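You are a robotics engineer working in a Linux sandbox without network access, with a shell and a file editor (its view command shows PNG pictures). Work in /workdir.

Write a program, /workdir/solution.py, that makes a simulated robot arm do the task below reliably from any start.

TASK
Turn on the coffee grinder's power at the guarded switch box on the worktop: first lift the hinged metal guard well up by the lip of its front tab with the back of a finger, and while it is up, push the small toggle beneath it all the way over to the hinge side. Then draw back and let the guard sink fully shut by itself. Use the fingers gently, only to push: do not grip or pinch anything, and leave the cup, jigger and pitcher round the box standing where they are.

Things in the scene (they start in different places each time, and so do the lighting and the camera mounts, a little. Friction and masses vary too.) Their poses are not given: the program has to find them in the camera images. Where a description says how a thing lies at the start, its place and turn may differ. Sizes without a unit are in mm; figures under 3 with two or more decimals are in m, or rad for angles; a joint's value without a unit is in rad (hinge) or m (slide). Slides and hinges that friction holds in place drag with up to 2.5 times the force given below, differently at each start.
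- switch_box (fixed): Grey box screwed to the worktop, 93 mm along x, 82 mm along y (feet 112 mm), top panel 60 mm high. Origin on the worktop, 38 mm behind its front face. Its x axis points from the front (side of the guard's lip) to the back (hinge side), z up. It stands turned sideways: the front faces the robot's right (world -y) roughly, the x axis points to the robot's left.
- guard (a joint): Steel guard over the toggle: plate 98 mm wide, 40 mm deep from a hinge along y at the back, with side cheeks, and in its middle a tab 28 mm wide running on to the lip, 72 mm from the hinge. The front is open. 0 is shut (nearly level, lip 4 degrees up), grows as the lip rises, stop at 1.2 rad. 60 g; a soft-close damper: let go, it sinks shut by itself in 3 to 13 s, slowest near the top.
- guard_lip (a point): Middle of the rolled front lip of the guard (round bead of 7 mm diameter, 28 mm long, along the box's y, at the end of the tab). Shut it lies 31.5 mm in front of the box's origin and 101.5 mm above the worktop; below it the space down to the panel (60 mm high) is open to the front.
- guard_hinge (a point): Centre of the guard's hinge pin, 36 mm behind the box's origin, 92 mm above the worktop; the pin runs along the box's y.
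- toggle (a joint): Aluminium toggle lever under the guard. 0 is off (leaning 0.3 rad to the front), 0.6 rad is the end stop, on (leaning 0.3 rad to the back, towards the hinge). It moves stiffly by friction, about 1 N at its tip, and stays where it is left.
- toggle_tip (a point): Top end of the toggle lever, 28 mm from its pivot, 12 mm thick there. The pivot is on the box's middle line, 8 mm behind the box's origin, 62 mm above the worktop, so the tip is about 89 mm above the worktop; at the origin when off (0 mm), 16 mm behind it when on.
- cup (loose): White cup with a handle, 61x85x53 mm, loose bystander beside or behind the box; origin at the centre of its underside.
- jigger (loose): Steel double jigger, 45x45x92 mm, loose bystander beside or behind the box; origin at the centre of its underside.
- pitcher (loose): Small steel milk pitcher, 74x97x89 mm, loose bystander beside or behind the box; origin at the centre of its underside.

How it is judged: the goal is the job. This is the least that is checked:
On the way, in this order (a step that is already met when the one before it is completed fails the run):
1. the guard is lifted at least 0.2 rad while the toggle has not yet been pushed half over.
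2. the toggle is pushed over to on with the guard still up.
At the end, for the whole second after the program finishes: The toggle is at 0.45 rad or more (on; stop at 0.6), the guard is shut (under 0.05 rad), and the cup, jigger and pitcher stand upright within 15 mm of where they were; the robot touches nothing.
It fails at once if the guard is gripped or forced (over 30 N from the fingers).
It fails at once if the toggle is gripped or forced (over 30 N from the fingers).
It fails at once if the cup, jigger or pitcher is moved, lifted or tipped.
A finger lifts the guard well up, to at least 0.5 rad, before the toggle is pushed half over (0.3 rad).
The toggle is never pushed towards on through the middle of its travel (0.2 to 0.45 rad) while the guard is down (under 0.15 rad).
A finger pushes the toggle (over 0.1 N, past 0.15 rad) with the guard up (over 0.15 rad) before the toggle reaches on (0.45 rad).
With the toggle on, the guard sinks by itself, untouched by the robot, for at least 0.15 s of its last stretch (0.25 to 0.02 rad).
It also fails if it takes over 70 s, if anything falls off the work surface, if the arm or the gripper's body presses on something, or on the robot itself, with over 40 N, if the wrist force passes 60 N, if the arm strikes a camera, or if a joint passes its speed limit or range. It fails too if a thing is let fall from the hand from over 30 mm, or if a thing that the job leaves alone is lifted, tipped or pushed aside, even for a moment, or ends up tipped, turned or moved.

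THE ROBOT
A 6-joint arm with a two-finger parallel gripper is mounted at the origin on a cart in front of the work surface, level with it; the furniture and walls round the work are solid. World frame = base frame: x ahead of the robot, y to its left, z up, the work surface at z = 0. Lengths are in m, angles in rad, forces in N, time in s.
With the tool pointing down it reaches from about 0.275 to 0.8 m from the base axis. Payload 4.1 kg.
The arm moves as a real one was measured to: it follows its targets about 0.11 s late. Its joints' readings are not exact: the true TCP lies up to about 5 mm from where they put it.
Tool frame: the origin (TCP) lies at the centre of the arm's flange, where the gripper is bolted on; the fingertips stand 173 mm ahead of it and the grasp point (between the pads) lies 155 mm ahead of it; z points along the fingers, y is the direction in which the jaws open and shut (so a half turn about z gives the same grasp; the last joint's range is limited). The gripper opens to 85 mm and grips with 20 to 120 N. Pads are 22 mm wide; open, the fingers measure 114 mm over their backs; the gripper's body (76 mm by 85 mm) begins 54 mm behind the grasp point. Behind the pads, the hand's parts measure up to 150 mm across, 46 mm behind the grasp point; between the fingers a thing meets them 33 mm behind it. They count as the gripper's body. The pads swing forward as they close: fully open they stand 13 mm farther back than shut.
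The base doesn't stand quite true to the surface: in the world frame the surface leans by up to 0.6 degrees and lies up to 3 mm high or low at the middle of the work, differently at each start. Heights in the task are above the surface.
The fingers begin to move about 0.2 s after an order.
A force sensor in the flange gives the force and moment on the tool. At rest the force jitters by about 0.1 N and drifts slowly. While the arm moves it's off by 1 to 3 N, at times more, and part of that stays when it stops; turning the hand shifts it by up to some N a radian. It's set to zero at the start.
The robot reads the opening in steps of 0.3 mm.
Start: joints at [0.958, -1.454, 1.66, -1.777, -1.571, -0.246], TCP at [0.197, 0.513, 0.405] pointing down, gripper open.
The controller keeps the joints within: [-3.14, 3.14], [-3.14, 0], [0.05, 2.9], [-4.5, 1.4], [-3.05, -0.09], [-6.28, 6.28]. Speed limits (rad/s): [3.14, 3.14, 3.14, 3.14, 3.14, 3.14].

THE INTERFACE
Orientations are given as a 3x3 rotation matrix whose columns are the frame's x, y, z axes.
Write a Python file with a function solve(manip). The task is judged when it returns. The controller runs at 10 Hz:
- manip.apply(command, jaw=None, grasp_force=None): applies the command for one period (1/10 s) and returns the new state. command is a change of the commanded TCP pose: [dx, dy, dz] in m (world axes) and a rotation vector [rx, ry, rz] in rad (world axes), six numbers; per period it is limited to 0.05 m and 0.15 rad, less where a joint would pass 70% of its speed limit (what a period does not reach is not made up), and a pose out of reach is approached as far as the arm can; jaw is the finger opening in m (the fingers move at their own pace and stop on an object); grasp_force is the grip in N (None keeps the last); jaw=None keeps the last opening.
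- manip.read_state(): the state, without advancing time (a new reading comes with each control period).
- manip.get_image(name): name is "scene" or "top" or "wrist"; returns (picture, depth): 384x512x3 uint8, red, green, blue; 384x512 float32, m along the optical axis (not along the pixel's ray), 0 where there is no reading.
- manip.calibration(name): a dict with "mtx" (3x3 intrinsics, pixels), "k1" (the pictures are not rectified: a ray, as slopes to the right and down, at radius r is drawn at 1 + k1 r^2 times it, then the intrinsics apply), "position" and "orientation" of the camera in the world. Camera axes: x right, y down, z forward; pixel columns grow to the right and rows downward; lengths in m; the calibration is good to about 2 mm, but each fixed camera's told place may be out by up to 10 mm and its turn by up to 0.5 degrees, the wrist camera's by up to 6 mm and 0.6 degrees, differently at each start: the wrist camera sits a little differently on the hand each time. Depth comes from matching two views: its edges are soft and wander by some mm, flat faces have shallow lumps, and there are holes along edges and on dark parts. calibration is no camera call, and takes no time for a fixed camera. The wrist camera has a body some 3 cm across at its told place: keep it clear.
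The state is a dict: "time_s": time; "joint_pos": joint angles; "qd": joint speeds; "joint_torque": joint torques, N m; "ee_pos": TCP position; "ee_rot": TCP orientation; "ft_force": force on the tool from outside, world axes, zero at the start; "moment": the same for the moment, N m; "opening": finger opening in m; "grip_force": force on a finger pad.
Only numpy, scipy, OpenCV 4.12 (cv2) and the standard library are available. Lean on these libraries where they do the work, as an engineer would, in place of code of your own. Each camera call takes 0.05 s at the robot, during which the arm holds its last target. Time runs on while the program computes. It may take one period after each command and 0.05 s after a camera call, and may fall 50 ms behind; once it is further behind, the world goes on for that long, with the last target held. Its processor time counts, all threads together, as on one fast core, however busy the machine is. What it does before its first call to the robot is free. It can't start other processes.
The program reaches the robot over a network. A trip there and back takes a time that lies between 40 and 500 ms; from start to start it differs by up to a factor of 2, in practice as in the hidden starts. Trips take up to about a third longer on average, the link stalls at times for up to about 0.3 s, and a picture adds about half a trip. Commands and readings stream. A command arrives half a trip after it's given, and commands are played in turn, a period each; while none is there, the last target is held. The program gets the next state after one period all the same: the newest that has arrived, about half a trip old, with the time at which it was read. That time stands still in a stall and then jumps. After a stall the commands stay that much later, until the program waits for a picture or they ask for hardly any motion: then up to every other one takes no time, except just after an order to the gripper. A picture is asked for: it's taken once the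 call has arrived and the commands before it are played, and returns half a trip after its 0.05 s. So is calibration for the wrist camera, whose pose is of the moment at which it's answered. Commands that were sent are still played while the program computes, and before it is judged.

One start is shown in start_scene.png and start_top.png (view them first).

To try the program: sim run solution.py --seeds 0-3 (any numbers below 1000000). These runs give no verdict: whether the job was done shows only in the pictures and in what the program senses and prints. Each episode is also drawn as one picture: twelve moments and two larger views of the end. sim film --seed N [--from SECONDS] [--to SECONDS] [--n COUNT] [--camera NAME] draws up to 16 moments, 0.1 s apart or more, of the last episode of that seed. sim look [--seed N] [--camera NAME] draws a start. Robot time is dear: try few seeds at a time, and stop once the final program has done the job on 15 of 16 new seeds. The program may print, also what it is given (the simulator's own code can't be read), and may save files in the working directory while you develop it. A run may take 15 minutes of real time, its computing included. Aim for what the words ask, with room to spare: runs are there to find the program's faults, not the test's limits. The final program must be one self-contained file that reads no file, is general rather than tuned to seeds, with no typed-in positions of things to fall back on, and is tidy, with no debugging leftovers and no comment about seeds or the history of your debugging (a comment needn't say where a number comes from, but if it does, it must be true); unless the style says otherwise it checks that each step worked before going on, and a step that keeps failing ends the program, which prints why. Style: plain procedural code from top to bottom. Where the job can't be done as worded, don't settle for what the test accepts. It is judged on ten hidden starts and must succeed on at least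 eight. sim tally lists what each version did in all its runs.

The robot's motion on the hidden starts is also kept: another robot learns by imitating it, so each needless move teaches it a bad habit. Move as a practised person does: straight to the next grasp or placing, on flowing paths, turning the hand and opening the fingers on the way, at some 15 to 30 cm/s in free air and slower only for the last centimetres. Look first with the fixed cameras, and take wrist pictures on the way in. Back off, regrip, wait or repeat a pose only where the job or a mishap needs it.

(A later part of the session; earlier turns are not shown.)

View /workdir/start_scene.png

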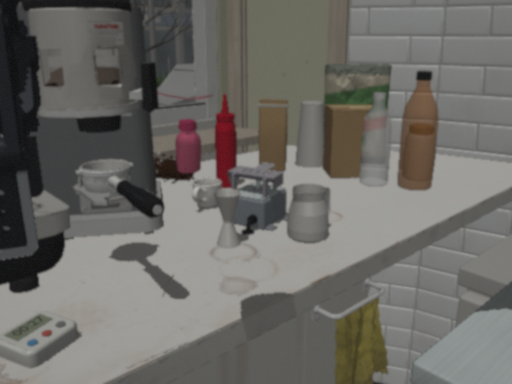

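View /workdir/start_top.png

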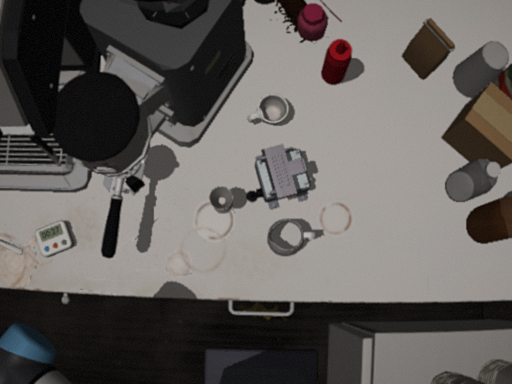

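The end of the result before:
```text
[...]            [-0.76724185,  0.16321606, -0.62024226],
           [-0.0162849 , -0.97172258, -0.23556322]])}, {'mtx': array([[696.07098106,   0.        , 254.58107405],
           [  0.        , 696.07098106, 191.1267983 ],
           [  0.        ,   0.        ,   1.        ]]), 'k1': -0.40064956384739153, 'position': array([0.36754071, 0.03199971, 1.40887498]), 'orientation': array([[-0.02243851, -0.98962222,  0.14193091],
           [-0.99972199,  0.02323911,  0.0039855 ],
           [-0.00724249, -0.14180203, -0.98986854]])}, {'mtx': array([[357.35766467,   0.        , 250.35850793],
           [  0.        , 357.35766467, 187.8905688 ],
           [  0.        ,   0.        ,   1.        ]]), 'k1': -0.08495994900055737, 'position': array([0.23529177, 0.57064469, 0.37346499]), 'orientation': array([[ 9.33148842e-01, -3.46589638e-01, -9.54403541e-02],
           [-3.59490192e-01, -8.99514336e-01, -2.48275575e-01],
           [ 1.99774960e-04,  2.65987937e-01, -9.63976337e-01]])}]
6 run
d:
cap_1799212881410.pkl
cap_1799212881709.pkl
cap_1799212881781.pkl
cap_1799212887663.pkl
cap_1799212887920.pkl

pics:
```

```bash
cd /workdir; ls d pics; cat > v.py <<'E'
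import pickle,glob,cv2,numpy as np
fs=sorted(glob.glob('d/cap*'))
rows=[]
for f in fs:
    o=pickle.load(open(f,'rb'))
    rows.append(o['top'][0][0][:,:,::-1])
while len(rows)<6: rows.append(rows[0]*0)
cv2.imwrite('a.png',np.vstack([np.hstack(rows[:3]),np.hstack(rows[3:6])]))
rows=[pickle.load(open(f,'rb'))['scene'][0][0][:,:,::-1] for f in fs]
while len(rows)<6: rows.append(rows[0]*0)
cv2.imwrite('b.png',np.vstack([np.hstack(rows[:3]),np.hstack(rows[3:6])]))
E
python3 v.py; sim look --seed 0 --camera wrist; sim look --seed 0
```

View /workdir/a.png

View /workdir/b.png

```text
d:
cap_1799212881410.pkl
cap_1799212881709.pkl
cap_1799212881781.pkl
cap_1799212887663.pkl
cap_1799212887920.pkl

pics:
picture: /workdir/pics/look_1.png
picture: /workdir/pics/look_2.png
```

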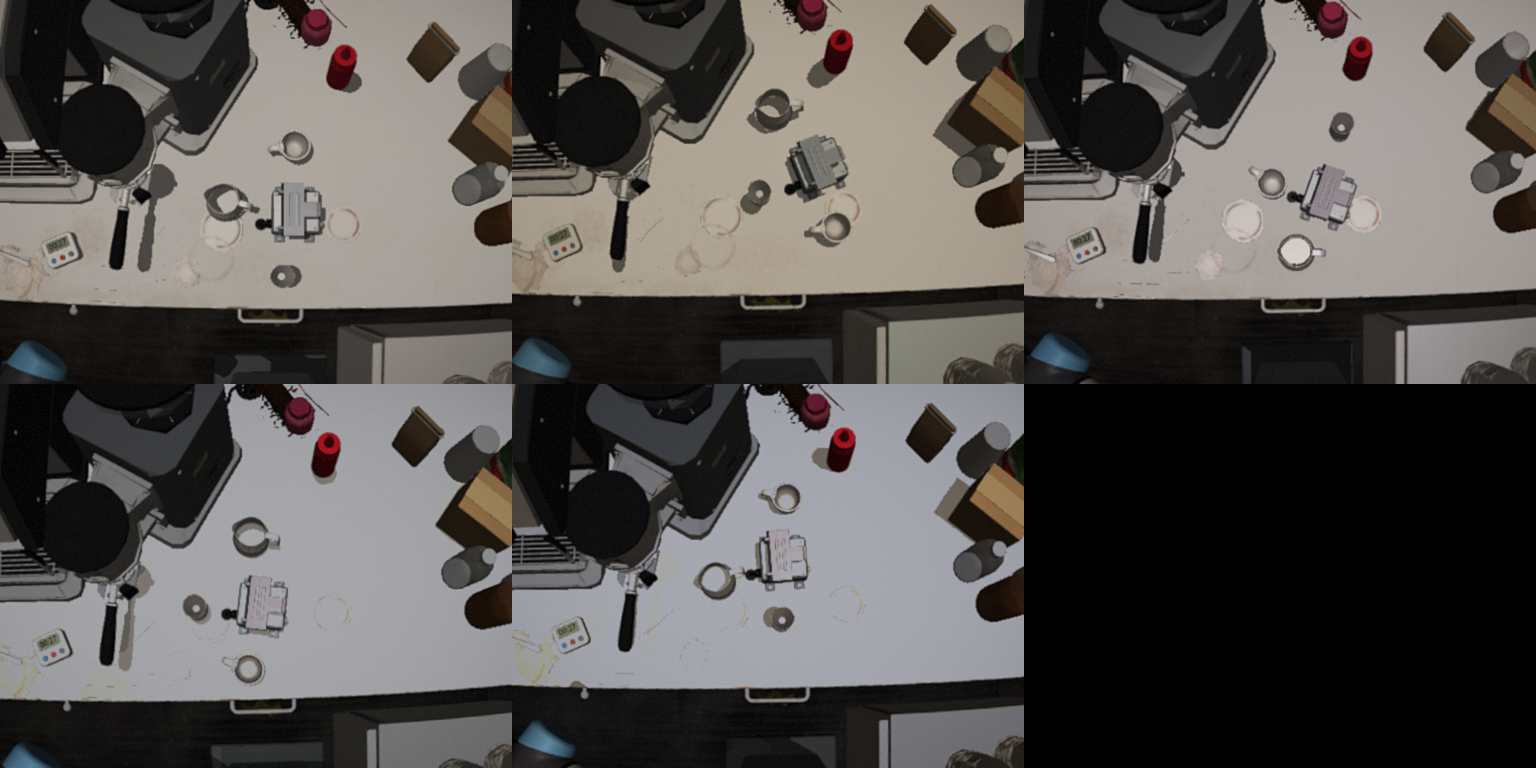

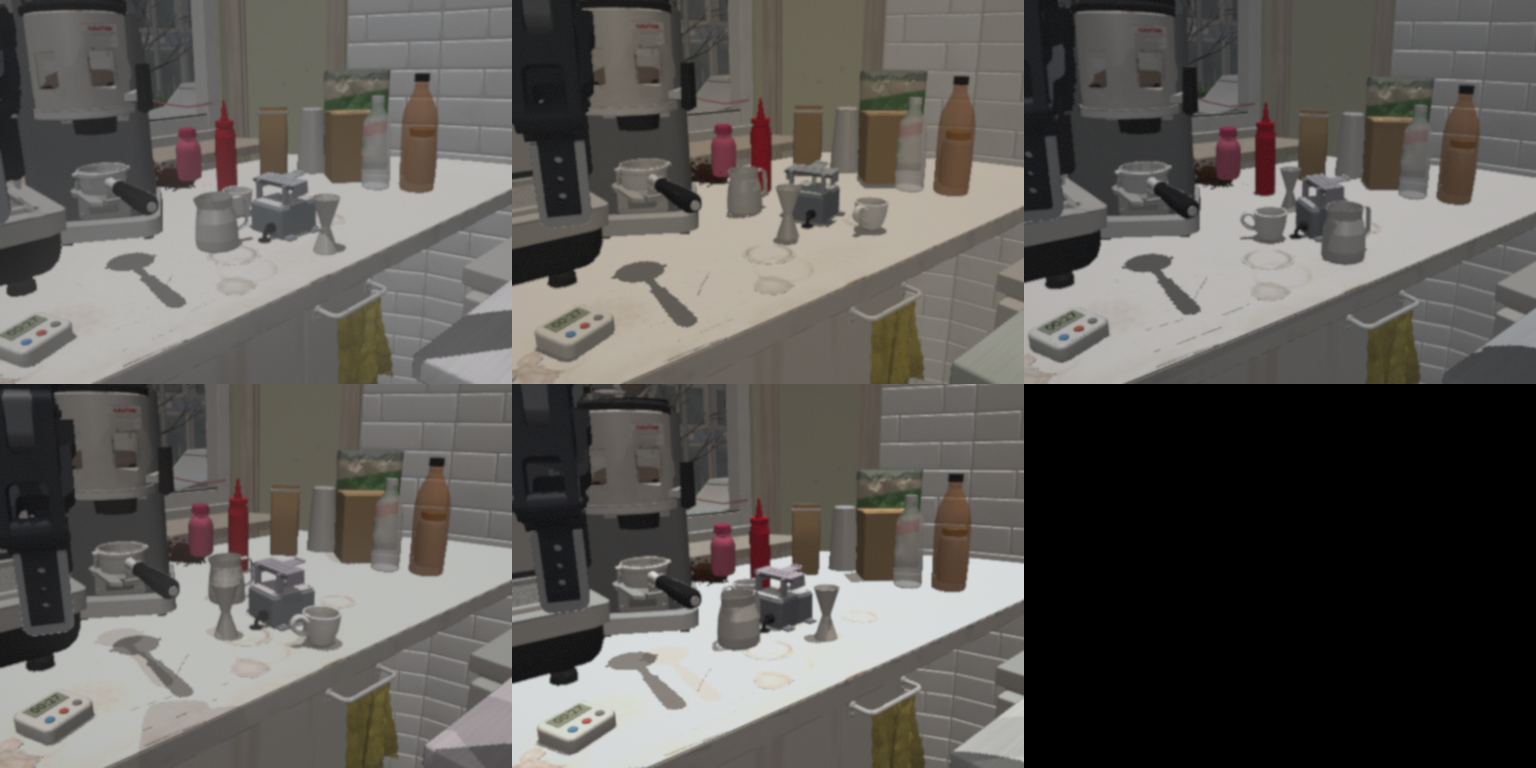

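```bash
cd /workdir; cat > u.py <<'E'
import pickle,glob,cv2,numpy as np
def cloud(depth,cal):
    h,w=depth.shape
    u,v=np.meshgrid(np.arange(w),np.arange(h))
    K=cal['mtx']
    xd=(u-K[0,2])/K[0,0]; yd=(v-K[1,2])/K[1,1]
    x,y=xd.copy(),yd.copy()
    for _ in range(12):
        f=1+cal['k1']*(x*x+y*y); x=xd/f;y=yd/f
    P=np.stack([x*depth,y*depth,depth],-1)
    return P@cal['orientation'].T+cal['position']
def hmap(P,x0,x1,y0,y1,res,zmax,up=1):
    P=P.reshape(-1,3)
    H=np.full((int((x1-x0)/res),int((y1-y0)/res)),-1.)
    i=((x1-P[:,0])/res).astype(int); j=((y1-P[:,1])/res).astype(int)
    m=(i>=0)&(j>=0)&(i<H.shape[0])&(j<H.shape[1])
    np.maximum.at(H,(i[m],j[m]),P[m,2])
    im=cv2.applyColorMap(np.clip((H+.01)/(zmax+.01)*255,0,255).astype(np.uint8),cv2.COLORMAP_TURBO); im[H==-1]=0
    return cv2.resize(im,None,fx=up,fy=up,interpolation=cv2.INTER_NEAREST)
E
cat > v.py <<'E'
from u import *
fs=sorted(glob.glob('d/cap*'))
rows=[]
for f in fs:
    o=pickle.load(open(f,'rb'))
    (im,d),c=o['top']; P=cloud(d,c)[d>0]
    rows.append(hmap(P,.35,.75,-.25,.15,.0025,.12,3))
(im,d),c=o['scene']; P=cloud(d,c)[d>0]
rows.append(hmap(P,.35,.75,-.25,.15,.0025,.12,3))
cv2.imwrite('a.png',np.vstack([np.hstack(rows[:3]),np.hstack(rows[3:6])]))
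(im,d),c=o['top']; P=cloud(d,c)[d>0]
(im,d),c=o['scene']; P2=cloud(d,c)[d>0]
a=hmap(np.vstack([P,P2]),0,1.0,-.7,.7,.004,.6,4)
for x in np.arange(0,1,.1): cv2.putText(a,'%.1f'%x,(0,int((1-x)*1000)),0,.5,(255,255,255)); cv2.line(a,(0,int((1-x)*1000)),(1400,int((1-x)*1000)),(90,90,90))
for y in np.arange(-.7,.7,.1): cv2.putText(a,'%.1f'%y,(int((.7-y)*1000),15),0,.5,(255,255,255));cv2.line(a,(int((.7-y)*1000),0),(int((.7-y)*1000),1000),(90,90,90))
cv2.imwrite('b.png',a)
E
python3 v.py
```

View /workdir/a.png

View /workdir/b.png

View /workdir/pics/look_1.png

View /workdir/pics/look_2.png

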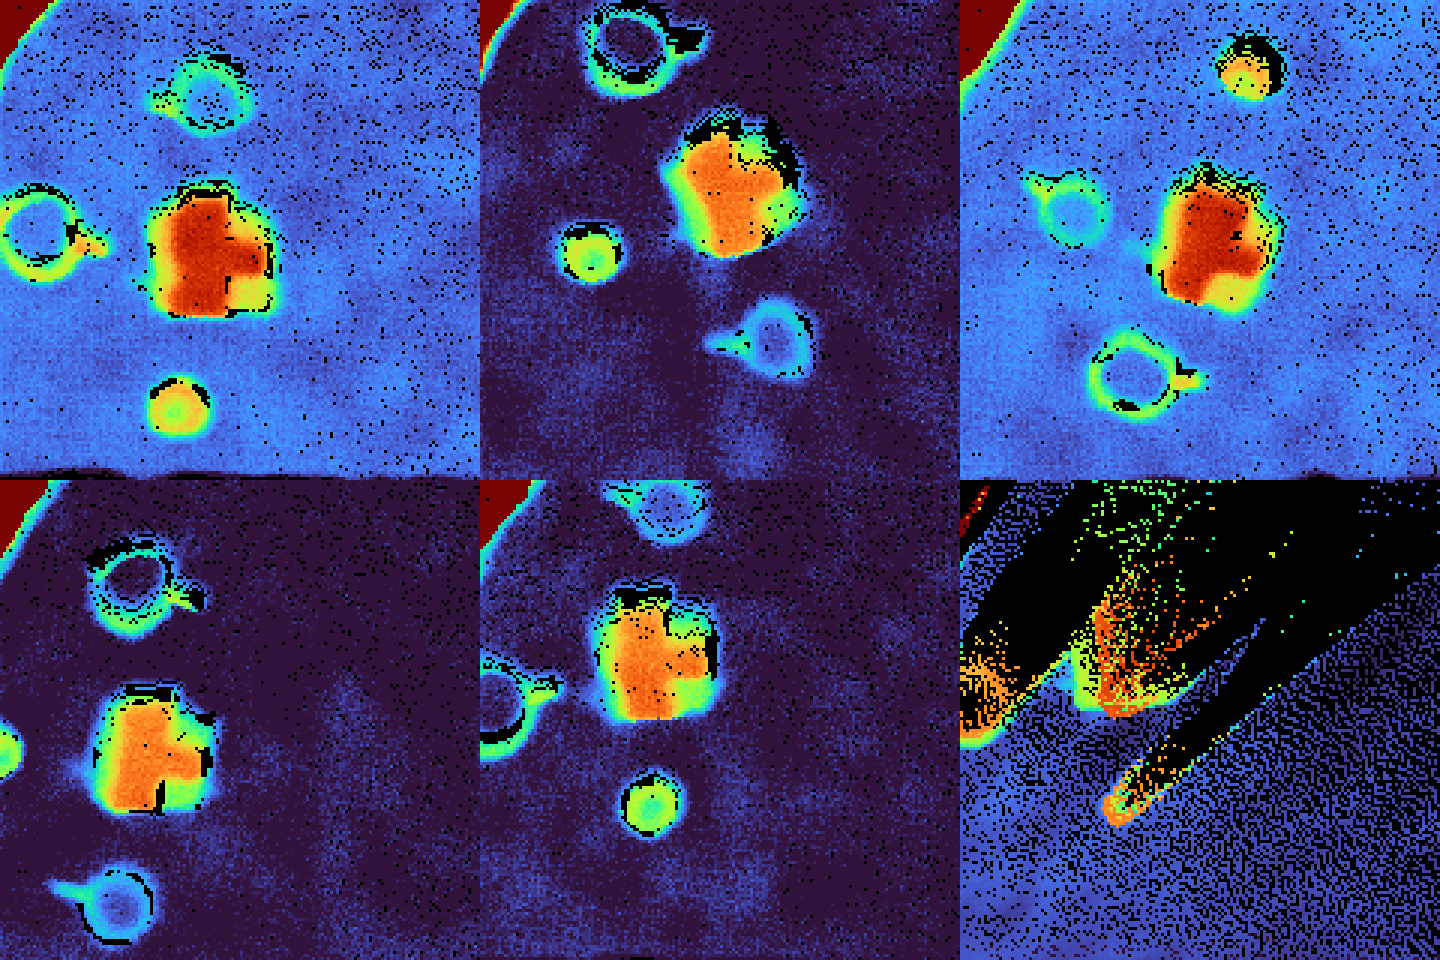

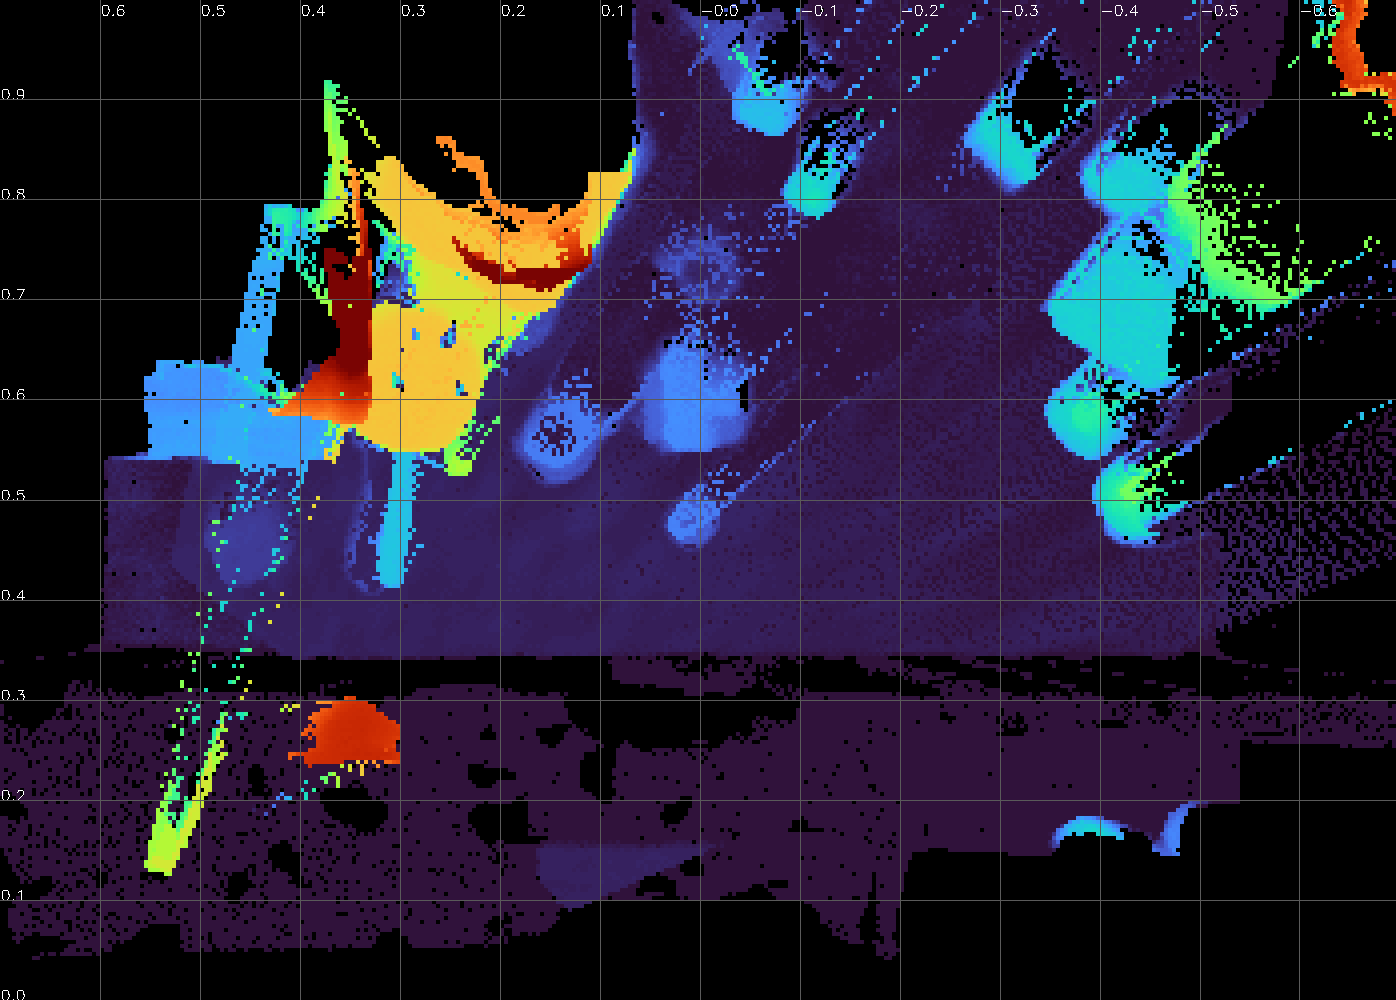

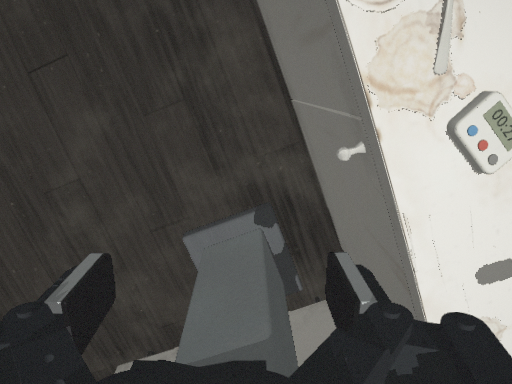

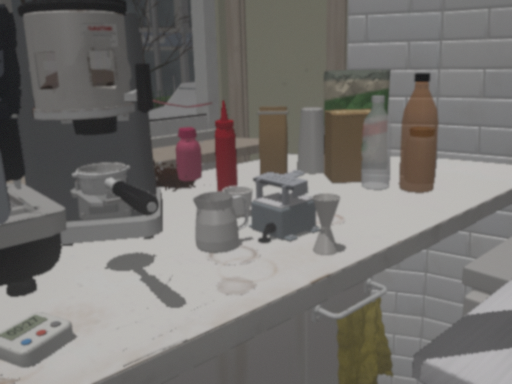

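```bash
cd /workdir; cat > coarse.py <<'E'
import numpy as np, cv2
from scipy import ndimage, optimize
def cloud(depth, cal, step=1):
    v, u = np.mgrid[0:depth.shape[0]:step, 0:depth.shape[1]:step]
    d = depth[::step, ::step]
    K = cal["mtx"]
    xd, yd = (u - K[0, 2]) / K[0, 0], (v - K[1, 2]) / K[1, 1]
    x, y = xd, yd
    for _ in range(6):
        f = 1 + cal["k1"] * (x * x + y * y)
        x, y = xd / f, yd / f
    pts = np.stack([x * d, y * d, d], -1)[d > 0]
    return pts @ cal["orientation"].T + cal["position"]
def box_height(x, y):
    h = np.zeros_like(x)
    h[(x > -0.038) & (x < 0.055) & (abs(y) < 0.041)] = 0.060
    h[(x > -0.004) & (x < 0.040) & (abs(y) < 0.049)] = 0.099
    h[(x > -0.035) & (x < 0.0) & (abs(y) < 0.014)] = 0.102
    return h
def find_box(depth, cal):
    pts = cloud(depth, cal)
    lo, hi, cell = np.array([0.28, -0.40]), np.array([0.85, 0.40]), 0.003
    pts = pts[np.all((pts[:, :2] > lo) & (pts[:, :2] < hi), axis=1)]
    flat = pts[abs(pts[:, 2]) < 0.03][::10]
    A = np.c_[flat[:, :2], np.ones(len(flat))]
    keep = abs(flat[:, 2] - np.median(flat[:, 2])) < 0.01
    for _ in range(3):
        plane = np.linalg.lstsq(A[keep], flat[keep, 2], rcond=None)[0]
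        keep = abs(A @ plane - flat[:, 2]) < 0.005
    h = pts[:, 2] - pts[:, :2] @ plane[:2] - plane[2]
    ij = ((pts[:, :2] - lo) / cell).astype(int)
    grid = np.full(ij.max(0) + 1, -1.0, np.float32)
    np.maximum.at(grid, tuple(ij.T), np.clip(h, 0, 0.2))
    near = ndimage.distance_transform_edt(grid < 0, return_distances=False, return_indices=True)
    grid = grid[tuple(near)]
    n = 24
    gx, gy = np.mgrid[-n:n + 1, -n:n + 1] * cell
    best = (np.inf,)
    for yaw in np.radians(np.arange(45, 136, 3)):
        c, s = np.cos(yaw), np.sin(yaw)
        t = cv2.GaussianBlur(box_height(c * gx + s * gy, c * gy - s * gx).astype(np.float32), (0, 0), 1.2)
        err, _, (j, i), _ = cv2.minMaxLoc(cv2.matchTemplate(grid, t, cv2.TM_SQDIFF))
        best = min(best, (np.sqrt(err / t.size), yaw, i, j))
    err, yaw, i, j = best
    return lo + (np.array([i, j]) + n + 0.5) * cell, yaw, err
E
cat > kin.py <<'E'
import numpy as np
from scipy.spatial.transform import Rotation as Rot
from scipy.optimize import least_squares
d=[.1625,0,0,.1333,.0997,.0996];a=[0,-.425,-.3922,0,0,0];al=[np.pi/2,0,0,np.pi/2,-np.pi/2,0]
def fk(q):
    T=np.diag([-1.,-1,1,1]);o=[]
    for i in range(6):
        c,s,ca,sa=np.cos(q[i]),np.sin(q[i]),np.cos(al[i]),np.sin(al[i])
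        T=T@np.array([[c,-s*ca,s*sa,a[i]*c],[s,c*ca,-c*sa,a[i]*s],[0,sa,ca,d[i]],[0,0,0,1]]);o.append(T)
    return o
q0=np.array([0.957876, -1.453512,  1.660056, -1.777284, -1.5708  , -0.246168])
def ik(p,R,q):
    return least_squares(lambda q:np.r_[fk(q)[-1][:3,3]-p,Rot.from_matrix(fk(q)[-1][:3,:3]@R.T).as_rotvec()],q).x
if __name__=='__main__':
    np.set_printoptions(precision=3,suppress=True)
    print(fk(q0)[-1])
    for yaw in (65,90,115):
      for p in (35,45):
        y,p_=np.radians([yaw,p]); bx=np.array([np.cos(y),np.sin(y),0]);up=np.array([0,0,1.])
        z=bx*np.cos(p_)-up*np.sin(p_); yy=-(bx*np.sin(p_)+up*np.cos(p_)); R=np.c_[np.cross(yy,z),yy,z]
        tip=np.array([.55,-.08,.08])-.06*bx
        q=ik(tip-.173*z,R,q0+[-1.4,0,0,0,0,0]); print(yaw,p,q,[t[:3,3] for t in fk(q)[2:]])
E
python3 kin.py; cat > v.py <<'E'
from coarse import *
import pickle,glob,time
for f in sorted(glob.glob('d/cap*')):
    (im,d),c=pickle.load(open(f,'rb'))['top'];t=time.process_time()
    r=find_box(d,c);print(r[0],np.degrees(r[1]),r[2],time.process_time()-t)
E
python3 v.py
```

```text
[[ 0.933 -0.359 -0.     0.198]
 [-0.359 -0.933 -0.     0.513]
 [-0.     0.    -1.     0.405]
 [ 0.     0.     0.     1.   ]]
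65 35 [-0.911 -1.189  1.935 -1.739 -0.754 -2.301] [array([ 0.274, -0.353,  0.291]), array([ 0.379, -0.271,  0.291]), array([ 0.43 , -0.337,  0.236]), array([ 0.465, -0.263,  0.179])]
65 45 [-0.858 -1.251  1.96  -1.891 -0.87  -2.136] [array([ 0.282, -0.326,  0.311]), array([ 0.383, -0.239,  0.311]), array([ 0.443, -0.309,  0.273]), array([ 0.473, -0.245,  0.202])]
90 35 [-0.787 -0.967  1.518 -1.33  -0.954 -2.623] [array([ 0.406, -0.408,  0.307]), array([ 0.501, -0.314,  0.307]), array([ 0.55 , -0.363,  0.236]), array([ 0.55 , -0.282,  0.179])]
90 45 [-0.753 -1.052  1.595 -1.514 -1.029 -2.495] [array([ 0.399, -0.374,  0.329]), array([ 0.49 , -0.276,  0.329]), array([ 0.55 , -0.333,  0.273]), array([ 0.55 , -0.262,  0.202])]
115 35 [-0.645 -0.756  1.12  -1.035 -1.175 -2.845] [array([ 0.54 , -0.406,  0.314]), array([ 0.62 , -0.3  ,  0.314]), array([ 0.67 , -0.337,  0.236]), array([ 0.635, -0.263,  0.179])]
115 45 [-0.625 -0.866  1.253 -1.24  -1.218 -2.765] [array([ 0.518, -0.373,  0.338]), array([ 0.596, -0.265,  0.338]), array([ 0.657, -0.309,  0.273]), array([ 0.627, -0.245,  0.202])]
[ 0.5365 -0.0355] 90.0 0.012740855142805312 0.373944524
[ 0.5935 -0.0715] 111.0 0.013244091838654923 0.3481797179999999
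[ 0.5425 -0.0715] 69.0 0.011471059660298056 0.3932927599999998
[0.5185 0.0155] 78.0 0.00894425019259852 0.3916448220000004
[ 0.5995 -0.0055] 93.0 0.010765844321124058 0.3819242469999997
```

```bash
cd /workdir; cat > v.py <<'E'
from coarse import *
from kin import *
import pickle,glob
np.set_printoptions(precision=3,suppress=True)
for f in sorted(glob.glob('d/cap*')):
    o=pickle.load(open(f,'rb'))
    P=np.vstack([cloud(o[n][0][1],o[n][1]) for n in ('top','scene')])
    B=P[(P[:,1]<-.3)&(P[:,0]>.4)&(P[:,0]<.56)&(P[:,1]>-.5)]; print(B[np.argmax(B[:,2])],end=' ')
    B=P[(P[:,1]<-.3)&(P[:,0]>.55)&(P[:,0]<.63)&(P[:,1]>-.42)]; print(B[np.argmax(B[:,2])])
P=cloud(o['top'][0][1],o['top'][1]);P=P[(P[:,2]>.12)&(P[:,1]<-.2)]
for bx0 in (.5,.62):
  for yaw in (65,90,115):
    for p in (40,45,50):
        y,p_=np.radians([yaw,p]); bx=np.array([np.cos(y),np.sin(y),0]);up=np.array([0,0,1.])
        z=bx*np.cos(p_)-up*np.sin(p_); yy=-(bx*np.sin(p_)+up*np.cos(p_)); R=np.c_[np.cross(yy,z),yy,z]
        tip=np.array([bx0,-.085,.08])-.05*bx
        q=ik(tip-.173*z,R,q0+[-1.4,0,0,0,0,0]); T=fk(q); pts=[T[1][:3,3],T[2][:3,3],T[2][:3,3]-.05*T[2][:3,2],T[3][:3,3],T[3][:3,3]-.05*T[3][:3,2],T[4][:3,3],T[4][:3,3]-.05*T[4][:3,2]]
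        print(bx0,yaw,p,np.array([np.linalg.norm(P-c,axis=1).min() for c in pts]))
E
python3 v.py
```

```text
[ 0.505 -0.469  0.264] [ 0.581 -0.391  0.23 ]
[ 0.516 -0.474  0.256] [ 0.579 -0.38   0.212]
[ 0.52  -0.459  0.265] [ 0.584 -0.39   0.233]
[ 0.509 -0.446  0.273] [ 0.596 -0.388  0.221]
[ 0.535 -0.459  0.268] [ 0.592 -0.395  0.213]
0.5 65 40 [0.509 0.16  0.138 0.249 0.277 0.15  0.155]
0.5 65 45 [0.52  0.175 0.151 0.263 0.292 0.163 0.169]
0.5 65 50 [0.53  0.19  0.164 0.277 0.306 0.178 0.186]
0.5 90 40 [0.446 0.18  0.202 0.18  0.227 0.092 0.083]
0.5 90 45 [0.462 0.195 0.212 0.202 0.249 0.113 0.111]
0.5 90 50 [0.476 0.209 0.217 0.224 0.27  0.131 0.139]
0.5 115 40 [0.403 0.121 0.121 0.159 0.205 0.083 0.093]
0.5 115 45 [0.42  0.141 0.139 0.181 0.227 0.102 0.114]
0.5 115 50 [0.437 0.16  0.156 0.203 0.248 0.122 0.136]
0.62 65 40 [0.449 0.177 0.188 0.196 0.241 0.102 0.102]
0.62 65 45 [0.459 0.183 0.195 0.212 0.255 0.116 0.129]
0.62 65 50 [0.467 0.19  0.197 0.225 0.27  0.132 0.148]
0.62 90 40 [0.389 0.104 0.11  0.139 0.184 0.071 0.085]
0.62 90 45 [0.404 0.121 0.121 0.159 0.203 0.092 0.107]
0.62 90 50 [0.417 0.137 0.132 0.178 0.221 0.114 0.129]
0.62 115 40 [0.343 0.116 0.125 0.179 0.203 0.109 0.131]
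0.62 115 45 [0.361 0.126 0.131 0.191 0.216 0.127 0.151]
0.62 115 50 [0.378 0.137 0.139 0.204 0.23  0.146 0.172]
```

```bash
cd /workdir; cat coarse.py > ex1.py; cat >> ex1.py <<'E'
import pickle, time, os
from scipy.spatial.transform import Rotation as Rot
def solve(manip):
    s=manip.read_state()
    top=(manip.get_image('top'),manip.calibration('top'))
    xy,yaw,err=find_box(top[0][1],top[1]); print(xy,np.degrees(yaw),err)
    p=np.radians(45); bx=np.array([np.cos(yaw),np.sin(yaw),0]);up=np.array([0,0,1.])
    z=bx*np.cos(p)-up*np.sin(p); yy=-(bx*np.sin(p)+up*np.cos(p)); R=np.c_[np.cross(yy,z),yy,z]
    cur=[s['ee_pos'].copy(),s['ee_rot'].copy()]
    log=[]
    def go(tip,T):
        p0,R0=cur; p1=tip-.173*z; rv=Rot.from_matrix(R@R0.T).as_rotvec(); n=int(T*10)
        u=np.linspace(0,1,n+1); w=u*u*(3-2*u)
        for d in np.diff(w): log.append(manip.apply(np.r_[(p1-p0)*d,rv*d],jaw=0.0,grasp_force=20))
        cur[:]=[p1,R]
        for _ in range(3): log.append(manip.apply(np.zeros(6)))
    out=dict(top=top,xy=xy,yaw=yaw,shots=[],log=log)
    for (x,h,T) in [(-.10,.16,4),(-.075,.115,1),(-.055,.088,1)]:
        go(np.r_[xy,0]+x*bx+h*up,T)
        out['shots'].append((manip.get_image('wrist'),manip.calibration('wrist'),manip.read_state()))
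        print(manip.read_state()['ee_pos']-cur[0],manip.read_state()['ft_force'],manip.read_state()['opening'],manip.read_state()['grip_force'])
    pickle.dump(out,open('/workdir/d/ex1_%d.pkl'%(xy[0]*1e4),'wb'))
E
sim run ex1.py --seeds 0-2; cat > v.py <<'E'
import pickle,glob,cv2,numpy as np
rows=[];rd=[]
for f in sorted(glob.glob('d/ex1*')):
    o=pickle.load(open(f,'rb'))
    rows.append(np.hstack([s[0][0][:,:,::-1] for s in o['shots']]))
    rd.append(np.hstack([cv2.applyColorMap(np.clip((s[0][1]-.08)/.3*255,0,255).astype(np.uint8),cv2.COLORMAP_TURBO)*(s[0][1]>0)[...,None] for s in o['shots']]))
cv2.imwrite('a.png',np.vstack(rows));cv2.imwrite('b.png',np.vstack(rd))
E
python3 v.py
```

View /workdir/a.png

View /workdir/b.png

```text
seed 0: ran (9.45 s, 0.08 s of it while the program computed)
  peaks (forces smoothed over 0.04 s; joint_speed as a share of its limit): {'wrist_N': 0.4, 'joint_speed': 0.29}
  printed:
    [ 0.5365 -0.0385] 90.0 0.012021820128709304
    [-9.30254328e-06  2.08316504e-05  3.30155535e-05] [ 7.95327734 -8.21973433  1.40577807] 0.0 0.0
    [-1.61437670e-05  1.39551483e-05  1.18592328e-05] [ 8.44668463 -7.83983113  0.99394181] 0.0 0.0
    [4.17515121e-06 1.99568356e-05 3.73300088e-05] [ 9.45907414 -7.35792153  1.38647648] 0.0 0.0
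seed 1: ran (9.58 s, 0.08 s of it while the program computed)
  peaks (forces smoothed over 0.04 s; joint_speed as a share of its limit): {'wrist_N': 0.47, 'joint_speed': 0.26}
  printed:
    [ 0.5935 -0.0715] 111.0 0.012677207857474344
    [-1.11484898e-05 -2.38547606e-05  4.23581626e-05] [-5.34714061 -3.04777654 -6.08164592] 0.0 0.0
    [-1.53797296e-05 -4.57003680e-05  4.56901909e-05] [-5.21151705 -2.5799565  -6.01848778] 0.0 0.0
    [2.98165479e-07 1.74085808e-05 2.43191862e-06] [-4.40425958 -3.43398194 -4.91822194] 0.0 0.0
seed 2: ran (9.43 s, 0.07 s of it while the program computed)
  peaks (forces smoothed over 0.04 s; joint_speed as a share of its limit): {'wrist_N': 0.48, 'joint_speed': 0.28}
  printed:
    [ 0.6175 -0.0655] 84.0 0.015252681782593385
    [ 1.87808017e-05 -1.95227548e-05  2.44083530e-05] [-1.79576625 -0.69855693 -1.39381417] 0.0 0.0
    [2.36315580e-05 6.11765738e-06 3.39310564e-05] [-2.69690529 -1.42807742 -2.05833296] 0.0 0.0
    [ 2.93747393e-05 -5.75159910e-06  2.69436318e-05] [-3.21946217 -1.87946386 -2.40138493] 0.0 0.0
seed 0 drawn, picture: /workdir/pics/film_9_0.png
seed 1 drawn, picture: /workdir/pics/film_9_1.png
seed 2 drawn, picture: /workdir/pics/film_9_2.png
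3 run
```

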